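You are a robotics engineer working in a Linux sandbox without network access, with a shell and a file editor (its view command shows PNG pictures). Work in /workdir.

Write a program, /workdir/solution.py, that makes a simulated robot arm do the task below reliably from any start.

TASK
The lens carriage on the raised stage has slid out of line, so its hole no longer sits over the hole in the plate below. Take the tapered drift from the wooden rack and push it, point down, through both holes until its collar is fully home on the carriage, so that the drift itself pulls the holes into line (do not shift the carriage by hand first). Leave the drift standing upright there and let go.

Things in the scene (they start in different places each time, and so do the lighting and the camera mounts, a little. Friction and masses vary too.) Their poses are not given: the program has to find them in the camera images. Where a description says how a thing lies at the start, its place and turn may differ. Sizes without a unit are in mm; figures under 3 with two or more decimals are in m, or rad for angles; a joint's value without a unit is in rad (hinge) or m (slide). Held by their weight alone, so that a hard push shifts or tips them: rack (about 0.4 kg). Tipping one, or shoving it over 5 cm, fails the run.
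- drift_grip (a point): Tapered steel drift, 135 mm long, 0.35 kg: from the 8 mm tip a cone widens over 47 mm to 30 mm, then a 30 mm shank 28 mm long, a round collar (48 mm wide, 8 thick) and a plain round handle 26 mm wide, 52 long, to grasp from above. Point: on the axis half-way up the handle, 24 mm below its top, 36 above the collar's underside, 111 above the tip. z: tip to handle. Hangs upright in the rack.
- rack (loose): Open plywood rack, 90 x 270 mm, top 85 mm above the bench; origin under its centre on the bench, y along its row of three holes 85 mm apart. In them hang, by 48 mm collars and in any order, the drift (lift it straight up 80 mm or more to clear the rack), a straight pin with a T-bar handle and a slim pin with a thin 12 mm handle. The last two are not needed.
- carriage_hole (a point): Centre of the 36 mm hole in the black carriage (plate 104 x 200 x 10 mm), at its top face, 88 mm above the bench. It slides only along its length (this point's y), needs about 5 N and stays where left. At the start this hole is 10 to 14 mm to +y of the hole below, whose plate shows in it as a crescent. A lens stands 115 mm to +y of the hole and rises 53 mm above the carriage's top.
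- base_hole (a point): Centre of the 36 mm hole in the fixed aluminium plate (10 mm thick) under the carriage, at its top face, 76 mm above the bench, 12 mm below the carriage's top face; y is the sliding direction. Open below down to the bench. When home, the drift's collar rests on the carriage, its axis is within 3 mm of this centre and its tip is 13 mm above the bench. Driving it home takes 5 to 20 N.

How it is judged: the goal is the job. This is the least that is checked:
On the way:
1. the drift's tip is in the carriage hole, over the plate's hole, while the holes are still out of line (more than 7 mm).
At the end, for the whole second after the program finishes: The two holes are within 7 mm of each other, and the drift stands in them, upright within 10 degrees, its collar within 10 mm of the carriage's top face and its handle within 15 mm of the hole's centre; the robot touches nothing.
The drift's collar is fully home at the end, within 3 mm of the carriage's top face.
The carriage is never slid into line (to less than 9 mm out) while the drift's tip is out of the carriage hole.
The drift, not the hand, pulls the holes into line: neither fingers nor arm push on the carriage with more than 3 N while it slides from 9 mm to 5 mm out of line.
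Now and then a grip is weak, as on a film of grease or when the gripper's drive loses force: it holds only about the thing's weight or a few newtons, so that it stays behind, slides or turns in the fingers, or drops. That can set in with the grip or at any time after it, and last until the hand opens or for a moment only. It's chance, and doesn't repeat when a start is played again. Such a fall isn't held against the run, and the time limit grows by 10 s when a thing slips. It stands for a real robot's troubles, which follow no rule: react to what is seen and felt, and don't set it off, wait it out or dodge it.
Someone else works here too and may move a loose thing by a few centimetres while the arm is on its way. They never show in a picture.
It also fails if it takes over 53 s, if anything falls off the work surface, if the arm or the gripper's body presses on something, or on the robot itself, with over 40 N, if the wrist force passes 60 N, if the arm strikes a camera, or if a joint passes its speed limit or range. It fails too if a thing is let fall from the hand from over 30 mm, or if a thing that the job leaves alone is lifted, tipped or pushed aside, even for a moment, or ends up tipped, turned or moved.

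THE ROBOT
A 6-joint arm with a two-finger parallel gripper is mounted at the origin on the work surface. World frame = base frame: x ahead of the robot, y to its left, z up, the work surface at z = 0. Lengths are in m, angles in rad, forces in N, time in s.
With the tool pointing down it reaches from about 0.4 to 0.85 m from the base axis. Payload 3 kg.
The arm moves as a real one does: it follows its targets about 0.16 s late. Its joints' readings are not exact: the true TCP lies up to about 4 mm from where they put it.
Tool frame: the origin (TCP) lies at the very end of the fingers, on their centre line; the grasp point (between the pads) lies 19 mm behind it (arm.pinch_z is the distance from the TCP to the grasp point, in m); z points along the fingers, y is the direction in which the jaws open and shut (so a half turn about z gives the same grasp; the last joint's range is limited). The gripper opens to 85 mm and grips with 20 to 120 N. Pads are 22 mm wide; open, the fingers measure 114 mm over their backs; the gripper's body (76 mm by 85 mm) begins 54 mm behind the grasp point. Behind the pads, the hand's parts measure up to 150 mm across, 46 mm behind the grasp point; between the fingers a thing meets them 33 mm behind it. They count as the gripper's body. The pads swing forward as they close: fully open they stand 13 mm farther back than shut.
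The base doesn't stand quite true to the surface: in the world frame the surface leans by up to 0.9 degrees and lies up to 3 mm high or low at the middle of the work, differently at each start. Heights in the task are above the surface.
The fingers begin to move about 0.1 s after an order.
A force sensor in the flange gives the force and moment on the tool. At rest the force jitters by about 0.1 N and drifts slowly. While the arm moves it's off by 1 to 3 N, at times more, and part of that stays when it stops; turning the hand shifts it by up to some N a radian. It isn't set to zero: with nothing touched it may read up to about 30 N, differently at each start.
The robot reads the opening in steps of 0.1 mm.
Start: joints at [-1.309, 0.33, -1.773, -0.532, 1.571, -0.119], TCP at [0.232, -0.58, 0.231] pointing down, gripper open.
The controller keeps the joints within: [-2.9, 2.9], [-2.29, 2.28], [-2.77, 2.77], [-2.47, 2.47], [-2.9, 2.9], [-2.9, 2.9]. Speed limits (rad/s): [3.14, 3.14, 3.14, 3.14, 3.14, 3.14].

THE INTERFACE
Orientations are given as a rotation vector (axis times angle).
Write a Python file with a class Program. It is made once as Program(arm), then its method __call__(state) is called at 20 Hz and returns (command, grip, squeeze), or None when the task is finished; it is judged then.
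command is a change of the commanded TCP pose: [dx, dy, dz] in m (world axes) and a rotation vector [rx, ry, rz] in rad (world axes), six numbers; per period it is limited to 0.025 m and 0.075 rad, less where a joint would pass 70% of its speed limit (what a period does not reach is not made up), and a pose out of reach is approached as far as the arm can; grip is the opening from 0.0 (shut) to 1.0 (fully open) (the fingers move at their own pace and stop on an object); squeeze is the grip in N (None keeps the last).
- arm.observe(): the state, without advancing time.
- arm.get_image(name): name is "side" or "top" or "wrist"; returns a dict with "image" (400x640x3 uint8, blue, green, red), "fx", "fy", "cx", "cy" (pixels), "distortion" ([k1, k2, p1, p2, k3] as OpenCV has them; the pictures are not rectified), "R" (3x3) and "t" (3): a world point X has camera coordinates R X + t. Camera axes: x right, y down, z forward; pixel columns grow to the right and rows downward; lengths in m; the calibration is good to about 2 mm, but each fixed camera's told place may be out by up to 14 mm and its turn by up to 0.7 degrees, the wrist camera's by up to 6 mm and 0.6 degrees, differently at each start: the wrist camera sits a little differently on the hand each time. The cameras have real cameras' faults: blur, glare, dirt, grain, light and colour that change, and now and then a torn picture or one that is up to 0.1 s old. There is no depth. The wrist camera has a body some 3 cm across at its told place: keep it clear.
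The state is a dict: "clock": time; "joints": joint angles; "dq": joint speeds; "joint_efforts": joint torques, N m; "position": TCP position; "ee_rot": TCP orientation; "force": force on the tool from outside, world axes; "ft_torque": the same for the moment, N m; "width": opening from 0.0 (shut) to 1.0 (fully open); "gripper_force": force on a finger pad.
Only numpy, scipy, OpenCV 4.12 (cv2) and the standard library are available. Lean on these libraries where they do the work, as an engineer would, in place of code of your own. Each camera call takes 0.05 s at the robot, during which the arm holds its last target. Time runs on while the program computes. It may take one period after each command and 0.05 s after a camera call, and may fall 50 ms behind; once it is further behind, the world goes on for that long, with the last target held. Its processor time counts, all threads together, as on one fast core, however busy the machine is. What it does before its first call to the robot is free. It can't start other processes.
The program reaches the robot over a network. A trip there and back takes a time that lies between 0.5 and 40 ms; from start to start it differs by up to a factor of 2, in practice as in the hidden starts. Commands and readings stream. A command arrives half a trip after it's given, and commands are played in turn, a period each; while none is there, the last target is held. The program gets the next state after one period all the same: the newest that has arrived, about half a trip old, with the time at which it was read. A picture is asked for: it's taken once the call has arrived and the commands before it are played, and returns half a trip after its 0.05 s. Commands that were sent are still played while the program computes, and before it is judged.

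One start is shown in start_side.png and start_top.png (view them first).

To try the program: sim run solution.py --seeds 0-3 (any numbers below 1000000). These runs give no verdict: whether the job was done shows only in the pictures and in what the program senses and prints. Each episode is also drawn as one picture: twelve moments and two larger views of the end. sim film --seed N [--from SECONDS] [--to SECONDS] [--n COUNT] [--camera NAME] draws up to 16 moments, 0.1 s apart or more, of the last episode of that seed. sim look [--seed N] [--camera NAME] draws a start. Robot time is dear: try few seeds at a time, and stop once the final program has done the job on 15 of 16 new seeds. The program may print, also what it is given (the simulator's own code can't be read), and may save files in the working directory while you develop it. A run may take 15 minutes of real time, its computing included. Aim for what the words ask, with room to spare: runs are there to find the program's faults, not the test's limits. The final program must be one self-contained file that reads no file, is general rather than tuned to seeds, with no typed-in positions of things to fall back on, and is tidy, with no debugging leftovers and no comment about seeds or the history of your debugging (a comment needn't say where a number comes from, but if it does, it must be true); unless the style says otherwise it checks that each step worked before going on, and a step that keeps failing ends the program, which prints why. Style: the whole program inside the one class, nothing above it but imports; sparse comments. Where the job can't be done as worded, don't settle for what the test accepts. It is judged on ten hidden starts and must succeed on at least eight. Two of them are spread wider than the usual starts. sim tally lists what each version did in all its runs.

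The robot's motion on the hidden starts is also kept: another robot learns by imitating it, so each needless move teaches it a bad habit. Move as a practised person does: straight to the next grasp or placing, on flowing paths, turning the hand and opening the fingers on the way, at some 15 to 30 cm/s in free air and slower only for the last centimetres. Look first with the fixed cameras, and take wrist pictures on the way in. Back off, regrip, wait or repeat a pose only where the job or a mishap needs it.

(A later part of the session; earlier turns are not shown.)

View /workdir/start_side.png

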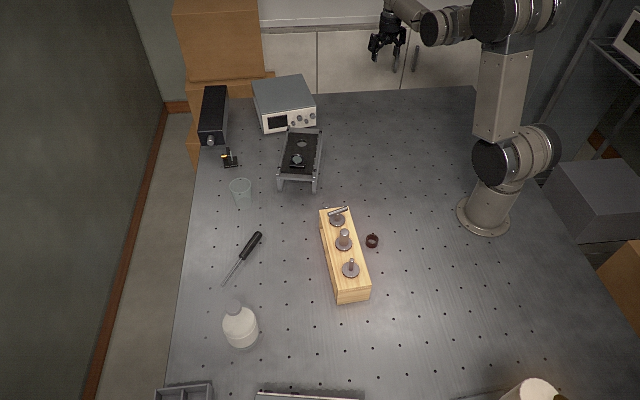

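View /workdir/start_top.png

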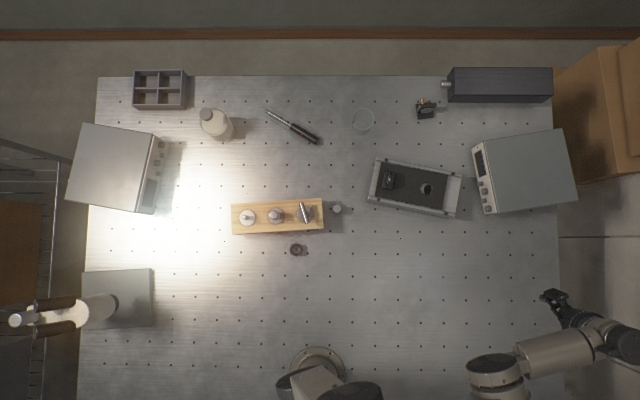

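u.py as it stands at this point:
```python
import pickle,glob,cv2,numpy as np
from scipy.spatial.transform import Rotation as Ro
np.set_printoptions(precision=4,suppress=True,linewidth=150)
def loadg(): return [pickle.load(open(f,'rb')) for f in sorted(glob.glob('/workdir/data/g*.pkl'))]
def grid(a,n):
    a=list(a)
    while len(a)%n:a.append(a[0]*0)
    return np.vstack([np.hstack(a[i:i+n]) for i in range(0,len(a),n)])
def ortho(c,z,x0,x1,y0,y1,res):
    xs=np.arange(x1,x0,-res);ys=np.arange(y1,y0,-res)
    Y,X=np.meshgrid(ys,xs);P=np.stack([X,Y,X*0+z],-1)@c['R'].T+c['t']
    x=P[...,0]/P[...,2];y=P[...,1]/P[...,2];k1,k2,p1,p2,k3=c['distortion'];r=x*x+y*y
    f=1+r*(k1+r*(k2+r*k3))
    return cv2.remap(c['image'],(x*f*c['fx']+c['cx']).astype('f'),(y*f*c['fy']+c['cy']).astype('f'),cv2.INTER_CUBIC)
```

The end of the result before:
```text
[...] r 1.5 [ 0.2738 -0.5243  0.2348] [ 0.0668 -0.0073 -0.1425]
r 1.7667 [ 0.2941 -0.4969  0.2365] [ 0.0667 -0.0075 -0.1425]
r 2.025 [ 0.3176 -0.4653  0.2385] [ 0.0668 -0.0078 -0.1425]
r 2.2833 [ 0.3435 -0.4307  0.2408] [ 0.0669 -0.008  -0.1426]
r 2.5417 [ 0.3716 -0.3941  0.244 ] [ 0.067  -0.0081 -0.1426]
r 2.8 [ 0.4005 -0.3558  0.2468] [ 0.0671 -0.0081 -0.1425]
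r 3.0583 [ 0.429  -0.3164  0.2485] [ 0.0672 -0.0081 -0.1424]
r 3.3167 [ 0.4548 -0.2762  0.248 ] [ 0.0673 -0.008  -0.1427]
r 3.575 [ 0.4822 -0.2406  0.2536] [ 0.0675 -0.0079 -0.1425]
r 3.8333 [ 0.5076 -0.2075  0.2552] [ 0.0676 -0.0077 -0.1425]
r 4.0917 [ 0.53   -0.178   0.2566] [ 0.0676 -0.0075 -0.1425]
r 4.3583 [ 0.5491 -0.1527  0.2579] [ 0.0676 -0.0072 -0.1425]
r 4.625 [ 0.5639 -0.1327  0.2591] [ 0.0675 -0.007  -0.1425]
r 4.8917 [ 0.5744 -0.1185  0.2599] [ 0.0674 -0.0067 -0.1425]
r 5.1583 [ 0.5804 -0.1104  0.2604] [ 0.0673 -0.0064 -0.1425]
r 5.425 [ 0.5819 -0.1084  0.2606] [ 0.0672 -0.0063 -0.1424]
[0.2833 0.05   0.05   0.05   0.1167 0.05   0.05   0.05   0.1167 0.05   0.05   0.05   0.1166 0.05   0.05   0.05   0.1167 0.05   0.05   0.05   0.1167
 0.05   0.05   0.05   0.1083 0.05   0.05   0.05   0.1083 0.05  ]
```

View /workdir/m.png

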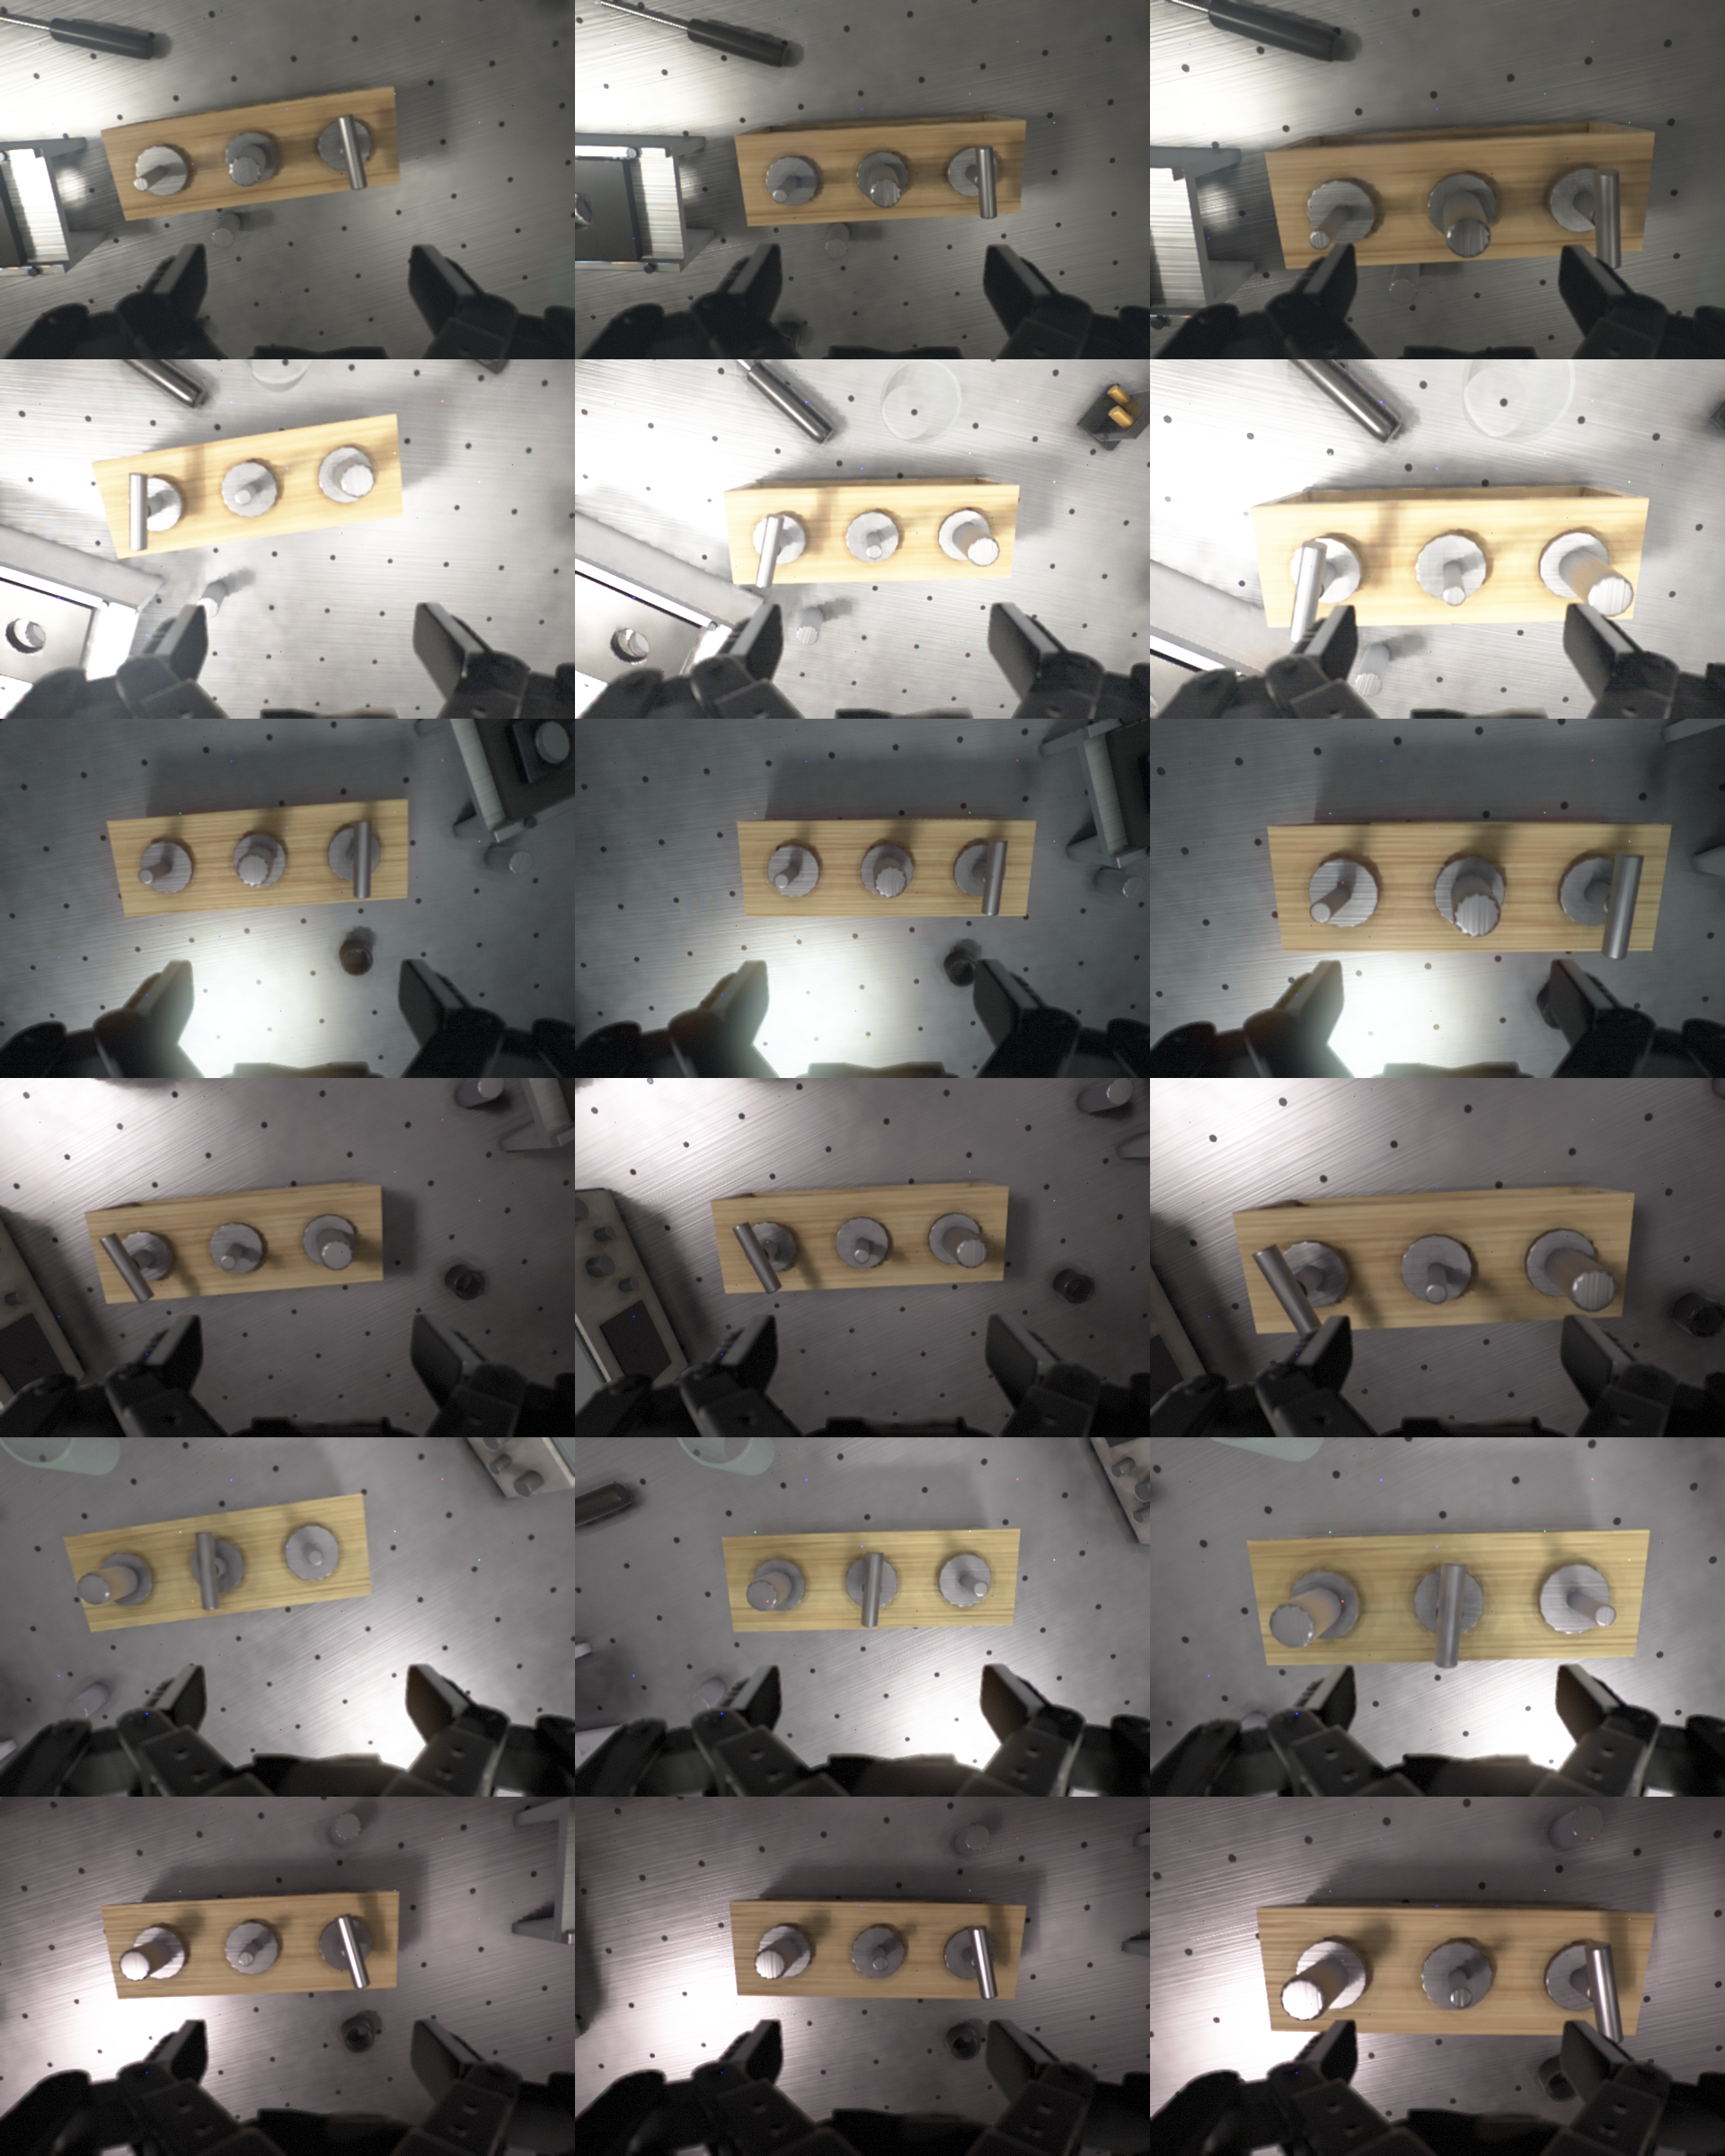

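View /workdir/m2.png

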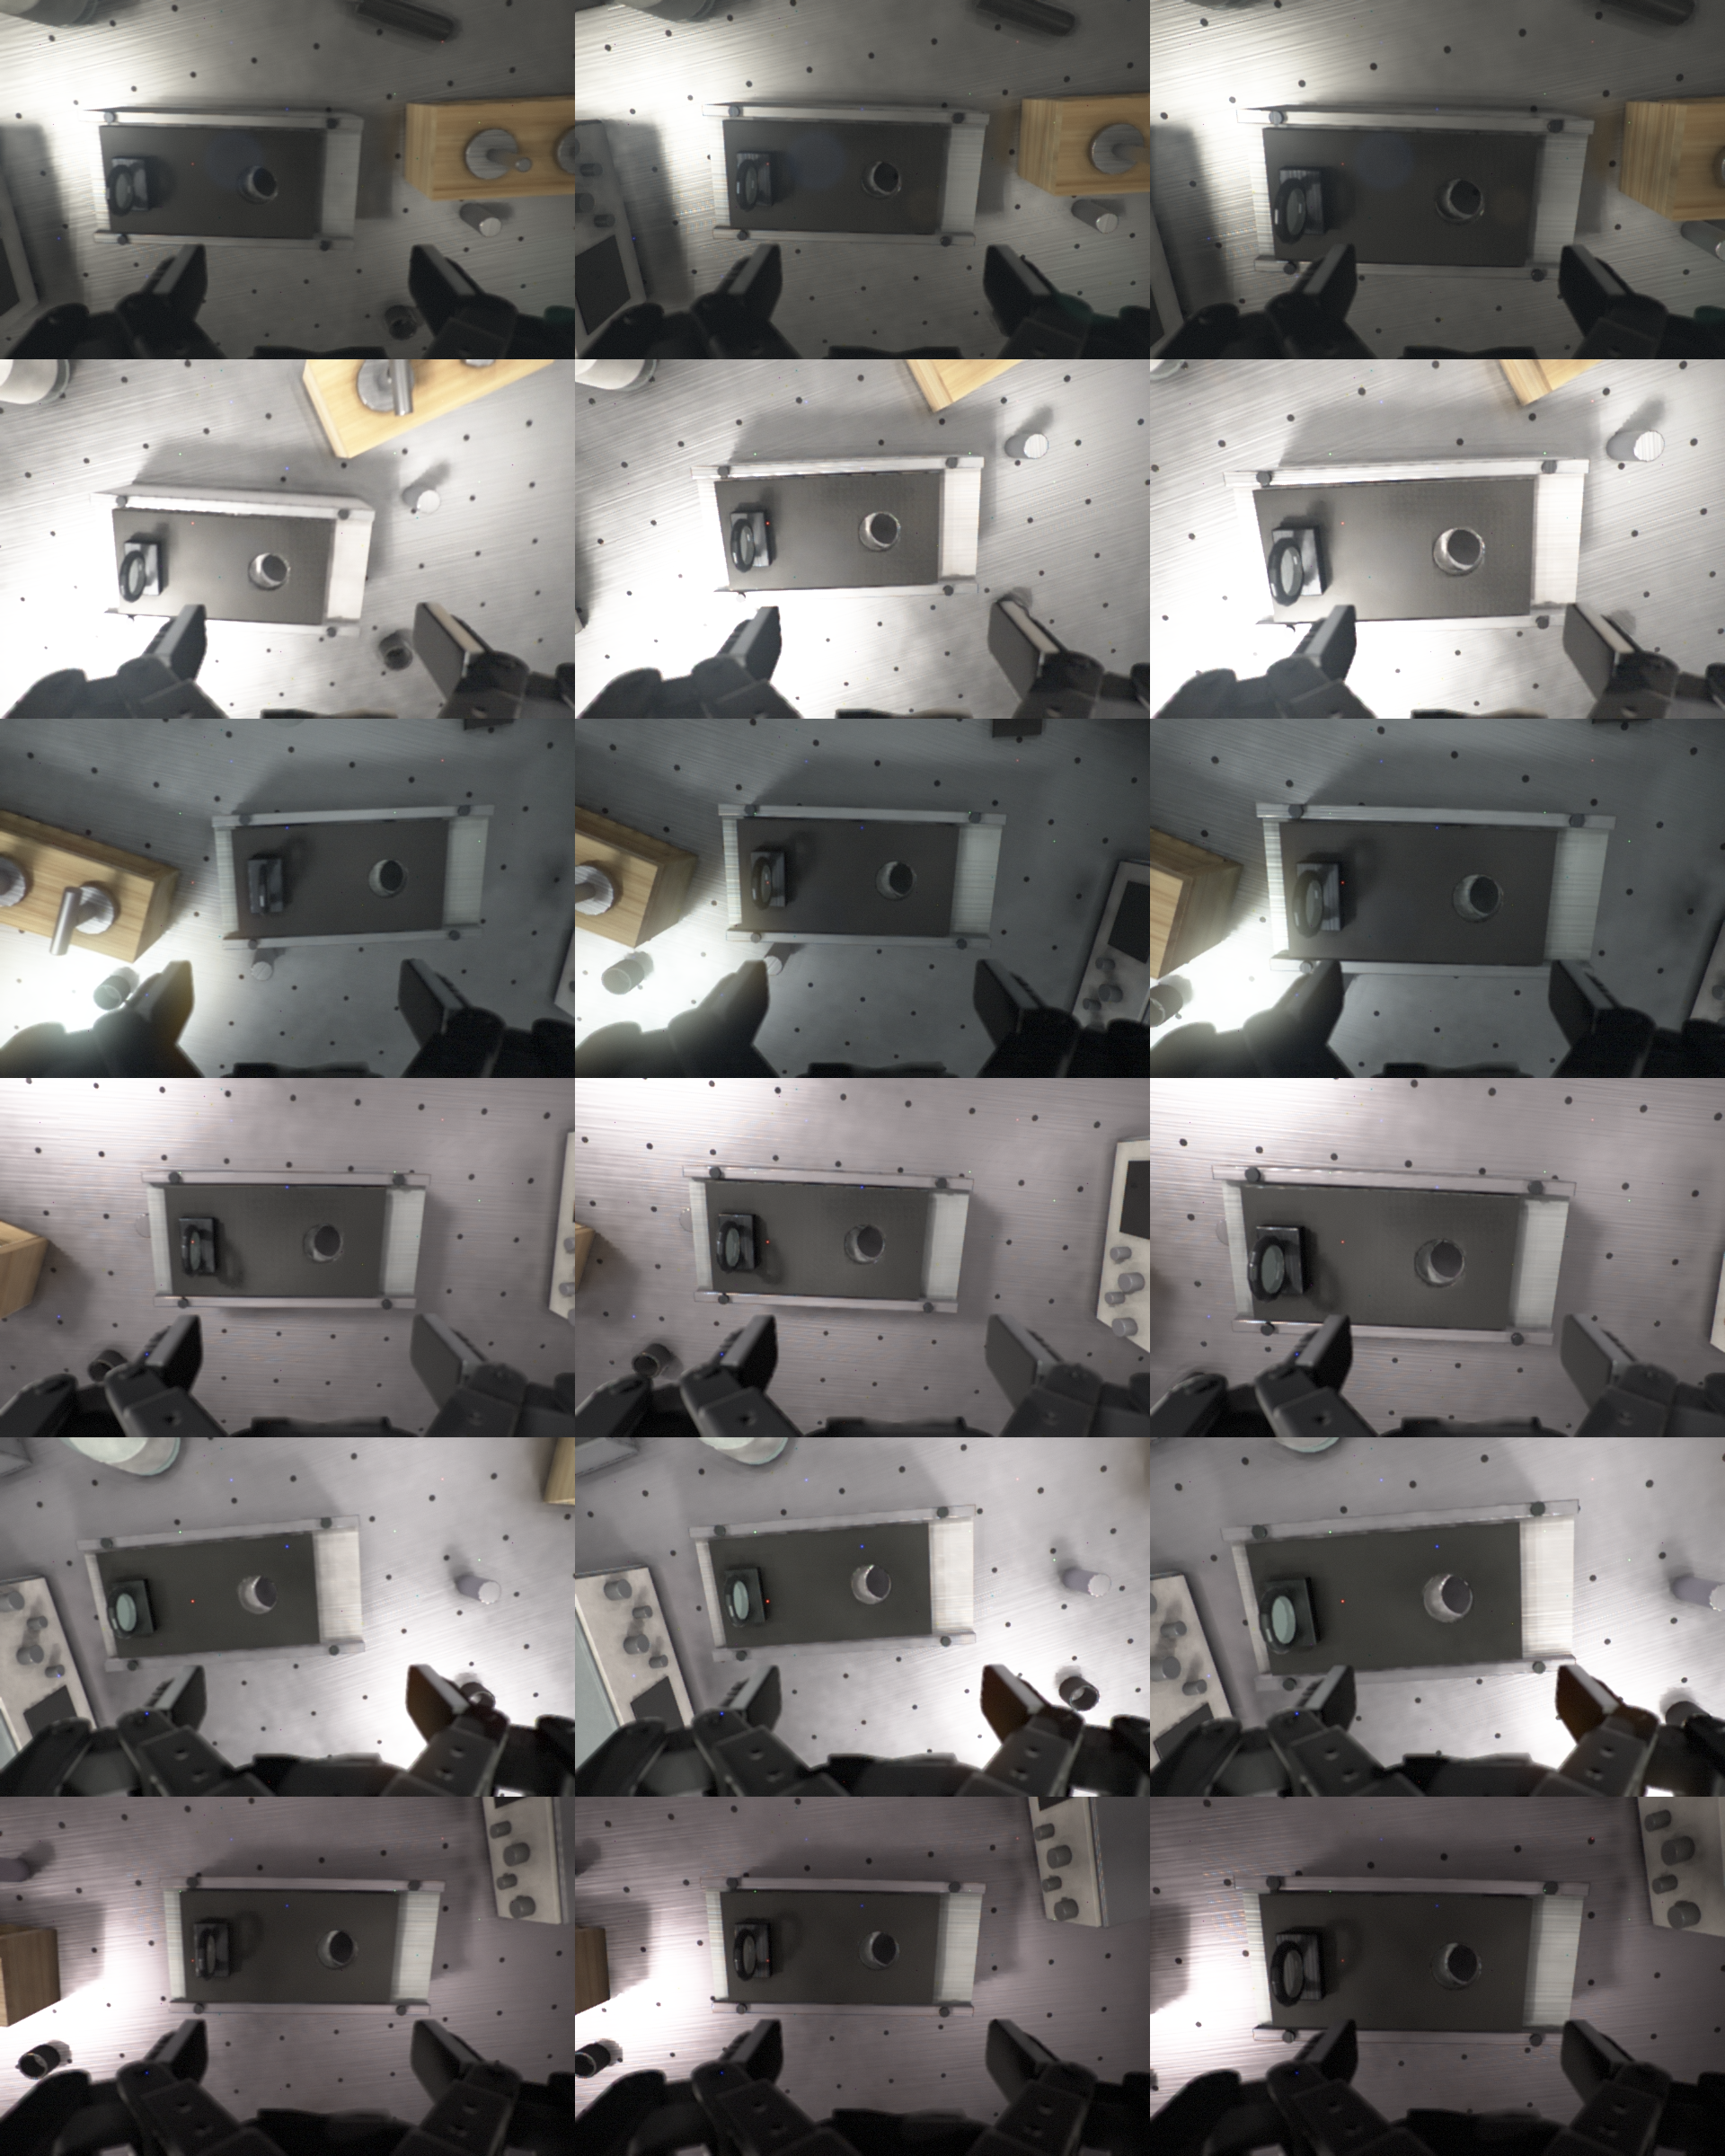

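```bash
cd /workdir; cat > p.py <<'E'
import cv2, numpy as np
from scipy.spatial.transform import Rotation
from scipy.optimize import least_squares
class P:
    @staticmethod
    def project(view, pts):
        c = pts @ view["R"].T + view["t"]
        x, y = c[..., 0] / c[..., 2], c[..., 1] / c[..., 2]
        k1, k2, p1, p2, k3 = view["distortion"]
        r = np.minimum(x * x + y * y, 1.5)
        f = 1 + r * (k1 + r * (k2 + r * k3))
        u = x * f + 2 * p1 * x * y + p2 * (r + 2 * x * x)
        v = y * f + 2 * p2 * x * y + p1 * (r + 2 * y * y)
        return np.stack([u * view["fx"] + view["cx"], v * view["fy"] + view["cy"]], -1)
    @staticmethod
    def sample(img, uv):
        return cv2.remap(img, uv.astype(np.float32), None, cv2.INTER_LINEAR, borderMode=cv2.BORDER_REPLICATE)
    @staticmethod
    def line(a, b, n):
        a, b = np.array(a, float), np.array(b, float)
        p = a + ((np.arange(n) + .5) / n)[:, None] * (b - a)
        return np.stack([p, p + 1e-4 * (b - a) / np.linalg.norm(b - a)], 1)
E
cat > c3.py <<'E'
from u import *
from p import P
G=loadg()
def fingers(zt=-.013,xn=.011,xf=-.011):
    L=[];sg=[]
    for s in(-1,1):
        y=s*.0425
        for a,b,n in(((xn,y+s*.006,zt),(xn,y+s*.0015,zt),6),((.008,y,zt),(-.008,y,zt),10),((xf,y,zt-.003),(xf,y,zt-.016),8)):
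            L.append(P.line(a,b,n));sg+=[s]*n
    return np.concatenate(L),np.array(sg)
out=[];res=[]
for d in G:
    w=d['wrist'];R=Ro.from_rotvec(d['st']['ee_rot']).as_matrix();p=d['st']['position']
    g=cv2.GaussianBlur(np.log(w['image'].astype('f').mean(2)+15),(0,0),1.)
    E,sg=fingers()
    uv=P.project(w,E@R.T+p);t=uv[:,1]-uv[:,0];n=np.c_[t[:,1],-t[:,0]]*sg[:,None];n/=np.linalg.norm(n,axis=1)[:,None]
    D=np.stack(np.meshgrid(*[np.arange(-9,9.1,1.)/1e3]*2,np.arange(-8,8.1,2)/1e3),-1).reshape(-1,3)
    def sc(D):
        q=P.project(w,(E[None,:,0]+D[:,None])@R.T+p)
        e=-(P.sample(g,q+n)-P.sample(g,q-n))
        return (np.sign(e)*np.sqrt(abs(e))).mean(1)
    s=sc(D);b=D[s.argmax()]
    D=b+np.stack(np.meshgrid(*[np.arange(-1.5,1.6,.25)/1e3]*2,np.arange(-3,3.1,.5)/1e3),-1).reshape(-1,3)
    s=sc(D);b=D[s.argmax()];print(b*1e3,s.max());res.append(b*1e3)
    im=cv2.resize(w['image'],None,fx=2,fy=2)
    for q in P.project(w,(E[:,0]+b)@R.T+p):cv2.circle(im,tuple((q*2+1).astype(int)),1,(0,0,255),-1)
    out.append(im[480:720,330:1130])
print(np.mean(res,0),np.std(res,0))
cv2.imwrite('m.png',grid(out[:12],2))
E
python3 c3.py
```

View /workdir/m.png

```text
[-2.25 -4.   -2.5 ] 0.59979564
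[-2.75  1.75 -3.5 ] 0.5622437
[ 0.25  0.   -4.  ] 0.5924484
[-4.5  1.  -0.5] 0.5055423
[1.75 0.5  3.  ] 0.5999168
[4.5 1.5 0.5] 0.6521155
[-0.25  2.25 -5.5 ] 0.55290693
[-1.5 -2.  -2.5] 0.49373057
[ 0.   2.5 -3. ] 0.5333188
[ 0.  -1.5 -3. ] 0.585494
[-3.  -3.5  0.5] 0.72973067
[-4.25  2.   -0.5 ] 0.67513674
[ 0.   3.  -4.5] 0.5850496
[ 2.25 -0.5  -5.5 ] 0.58665526
[-2.75  1.25 -2.  ] 0.5484296
[ 1.  -5.5 -5. ] 0.59997797
[-0.7188 -0.0781 -2.375 ] [2.3846 2.4665 2.3485]
```

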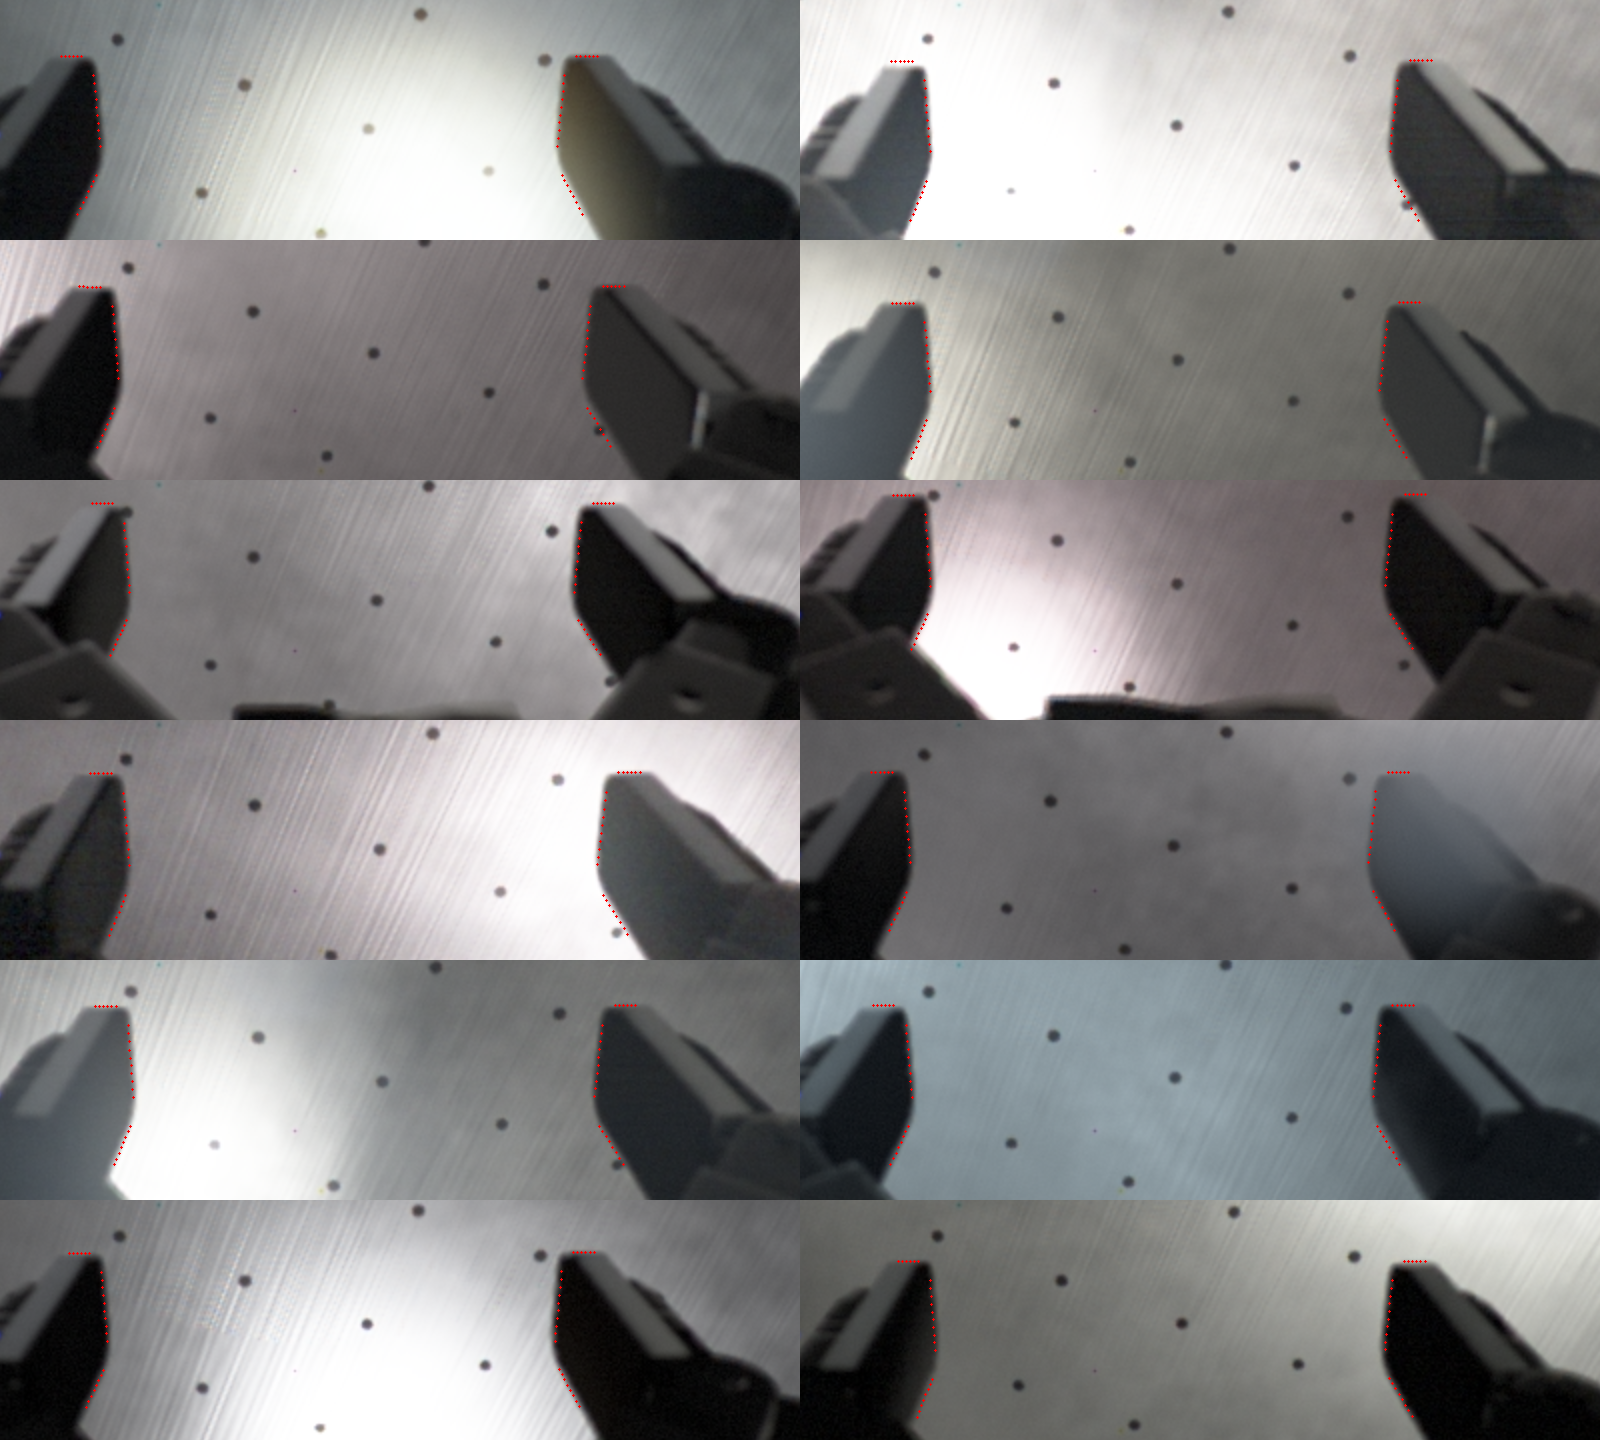

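```bash
cd /workdir; cat >> p.py <<'E'
    @staticmethod
    def ring(centre, radius, n, start=0.0, stop=2 * np.pi):
        a = start + (stop - start) * (np.arange(n)[:, None] + .5) / n + [0, 1e-3]
        return np.stack([np.cos(a), np.sin(a), 0 * a], -1) * radius + centre
    @staticmethod
    def prep(view):
        lab = cv2.cvtColor(cv2.medianBlur(view["image"],3), cv2.COLOR_BGR2Lab).astype(np.float32)
        view["lab"] = cv2.GaussianBlur(lab, (0, 0), 0.8) * np.float32([1, 2, 2])
        return view
    def normals(self, view, edges):
        uv = self.project(view, edges)
        t = uv[..., 1, :] - uv[..., 0, :]
        t /= np.linalg.norm(t, axis=-1, keepdims=True) + 1e-12
        return uv[..., 0, :], np.stack([-t[..., 1], t[..., 0]], -1)
    def contrast(self, step, sign):
        return np.where(sign == 0, np.linalg.norm(step, axis=-1), np.maximum(sign * step[..., 0], 0))
    def fit(self, view, model, sign, x0, sigma, reaches):
        x0, sigma = np.array(x0, float), np.array(sigma, float)
        x = np.zeros(len(x0))
        for reach in reaches:
            uv, n = self.normals(view, model(x0 + x * sigma))
            s = np.arange(-reach - 1, reach + 1.1, .5)
            prof = self.sample(view["lab"], uv[:, None] + s[:, None] * n[:, None])
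            e = self.contrast(prof[:, 4:] - prof[:, :-4], sign[:, None])
            s = s[2:-2]
            peak = np.zeros_like(e); peak[:,1:-1] = e[:,1:-1]*(e[:,1:-1]>=e[:,2:])*(e[:,1:-1]>=e[:,:-2])
            k = (np.sqrt(peak) * np.exp(-.5 * (s / reach) ** 2)).argmax(1)
            best = peak[np.arange(len(k)), k]
            seen = self.visible(view, uv)
            w = seen * np.minimum(best / 8, 1)
            goal = uv + s[k, None] * n
            def miss(x): return ((self.project(view, model(x0 + x * sigma)[:, 0]) - goal) * n).sum(1)
            x = least_squares(lambda x: np.r_[w * miss(x), x], x, loss="cauchy", f_scale=max(1., reach / 4), max_nfev=6, xtol=1e-3,ftol=1e-3).x
        return x0 + x * sigma, (abs(miss(x)) < 1.3) & (best > 3) & seen, seen
    def visible(self, view, uv):
        ok=(uv[...,0]>3)&(uv[...,0]<636)&(uv[...,1]>3)&(uv[...,1]<396)
        return ok
E
cat > c4.py <<'E'
from u import *
from p import *
import time
p=P();G=loadg()
def fingers(zt,xn,xf,g=.0425):
    L=[];sg=[]
    for s in(-1,1):
        y=s*g
        for a,b,n in(((xn,y+s*.006,zt),(xn,y+s*.0015,zt),6),((.008,y,zt),(-.008,y,zt),10),((xf,y,zt-.004),(xf,y,zt-.016),8)):
            L.append(P.line(a,b,n));sg+=[s]*n
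    return np.concatenate(L),np.array(sg)
def calib(d,shape=(-.015,.0105,-.0105),free=False):
    w=p.prep(dict(d['wrist']));R=Ro.from_rotvec(d['st']['ee_rot']).as_matrix();pos=d['st']['position']
    E,sg=fingers(*shape);W=E@R.T+pos
    uv,n=p.normals(w,W)
    D=np.stack(np.meshgrid(*[np.arange(-9,9.1,1.)/1e3]*2,np.arange(-6,6.1,3)/1e3),-1).reshape(-1,3)
    q=P.project(w,W[None,:,0]+D[:,None]);e=(P.sample(w['lab'],q+n)-P.sample(w['lab'],q-n))[...,0]*sg
    b=D[(np.sign(e)*np.sqrt(abs(e))).mean(1).argmax()]
    c=-w['R'].T@w['t'];ax=w['R'][2]
    if free:
        m=lambda x:(fingers(shape[0],shape[1],x[4])[0]@R.T+pos-c)@Ro.from_rotvec(ax*x[3]).as_matrix().T+c+x[:3]
    else: m=lambda x:(W-c)@Ro.from_rotvec(ax*x[3]).as_matrix().T+c+x[:3]
    x,ok,_=p.fit(w,m,sg,np.r_[b,0,shape[2]],[.004,.004,.004,.006,.01],(5,3,2))
    return x,ok.mean(),R,c,ax
def fix(w,st,cal):
    x,_,R0,c0,ax0=cal
    Rc=d['wrist']['R']
    t=Rc@x[:3];Q=Ro.from_rotvec([0,0,x[3]]).as_matrix()
    return dict(w,R=Q@w['R'],t=Q@w['t']+t)
if __name__=='__main__':
  res=[]
  for d in G:
    t=time.process_time();x,ok,R,_,_=calib(d,free=True);r=np.r_[R.T@x[:3]*1e3,np.degrees(x[3]),x[4]*1e3];res.append(r);print(r,ok,time.process_time()-t)
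  print(np.mean(res,0),np.std(res,0))
  S=[pickle.load(open(f,'rb')) for f in sorted(glob.glob('data/s*.pkl'))]
  o=[]
  for d in S:
    cal=calib(d);_,st,w=d['ims'][-1];w=fix(w,st,cal);c=d['c'];y=np.radians(c[3])
    Rz=Ro.from_euler('z',y).as_matrix();w=dict(w,R=w['R']@Rz,t=w['t']+w['R']@np.r_[c[1:3],0])
    o.append(ortho(w,.088,-.09,.09,-.16,.16,.00033))
  cv2.imwrite('m.png',grid(o,2))
E
python3 c4.py
```

View /workdir/m.png

```text
[ -2.5043  -4.1048   0.7042  -0.3016 -10.1967] 1.0 0.19787293299999997
[-3.4756  1.5297 -0.5151 -0.4092 -9.3405] 1.0 0.06321106799999998
[ 0.1803  0.1985 -0.9823 -0.2045 -9.8597] 0.9791666666666666 0.06271210400000005
[-4.7208  1.1611  2.5191  0.1613 -9.5478] 1.0 0.06730738700000005
[ 1.1045  0.1581  5.9365 -0.2217 -9.8159] 0.9166666666666666 0.05857369999999995
[ 4.0304  1.7679  3.9423  0.3084 -9.8481] 0.9791666666666666 0.06341454700000004
[-0.4224  2.0026 -2.7864 -0.1752 -9.9549] 1.0 0.06209700900000015
[ -1.6115  -1.8837   0.5172   0.2371 -10.1946] 1.0 0.05898652400000004
[ -0.2264   2.6316   0.2055   0.0324 -10.0722] 1.0 0.060951403000000015
[-0.4079 -1.6334  0.0322 -0.2445 -9.7706] 0.9791666666666666 0.0660651080000001
[-3.5968 -3.7855  4.1939 -0.3044 -9.8539] 1.0 0.061826618
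[-4.8475  2.1593  3.1765  0.3674 -9.6683] 1.0 0.055669903000000076
[-0.3963  3.1884 -1.1128  0.1154 -9.717 ] 1.0 0.06046265800000006
[ 1.6312 -0.2639 -2.0922  0.1236 -9.917 ] 0.9791666666666666 0.056450086000000343
[ -2.6941   1.4514   0.6203  -0.1292 -10.1992] 0.9791666666666666 0.054989348999999965
[  0.7074  -5.4477  -2.0484  -0.0998 -10.1232] 1.0 0.05690245400000027
[-1.0781 -0.0544  0.7694 -0.0465 -9.88  ] [2.3657 2.5229 2.441  0.2327 0.2365]
```

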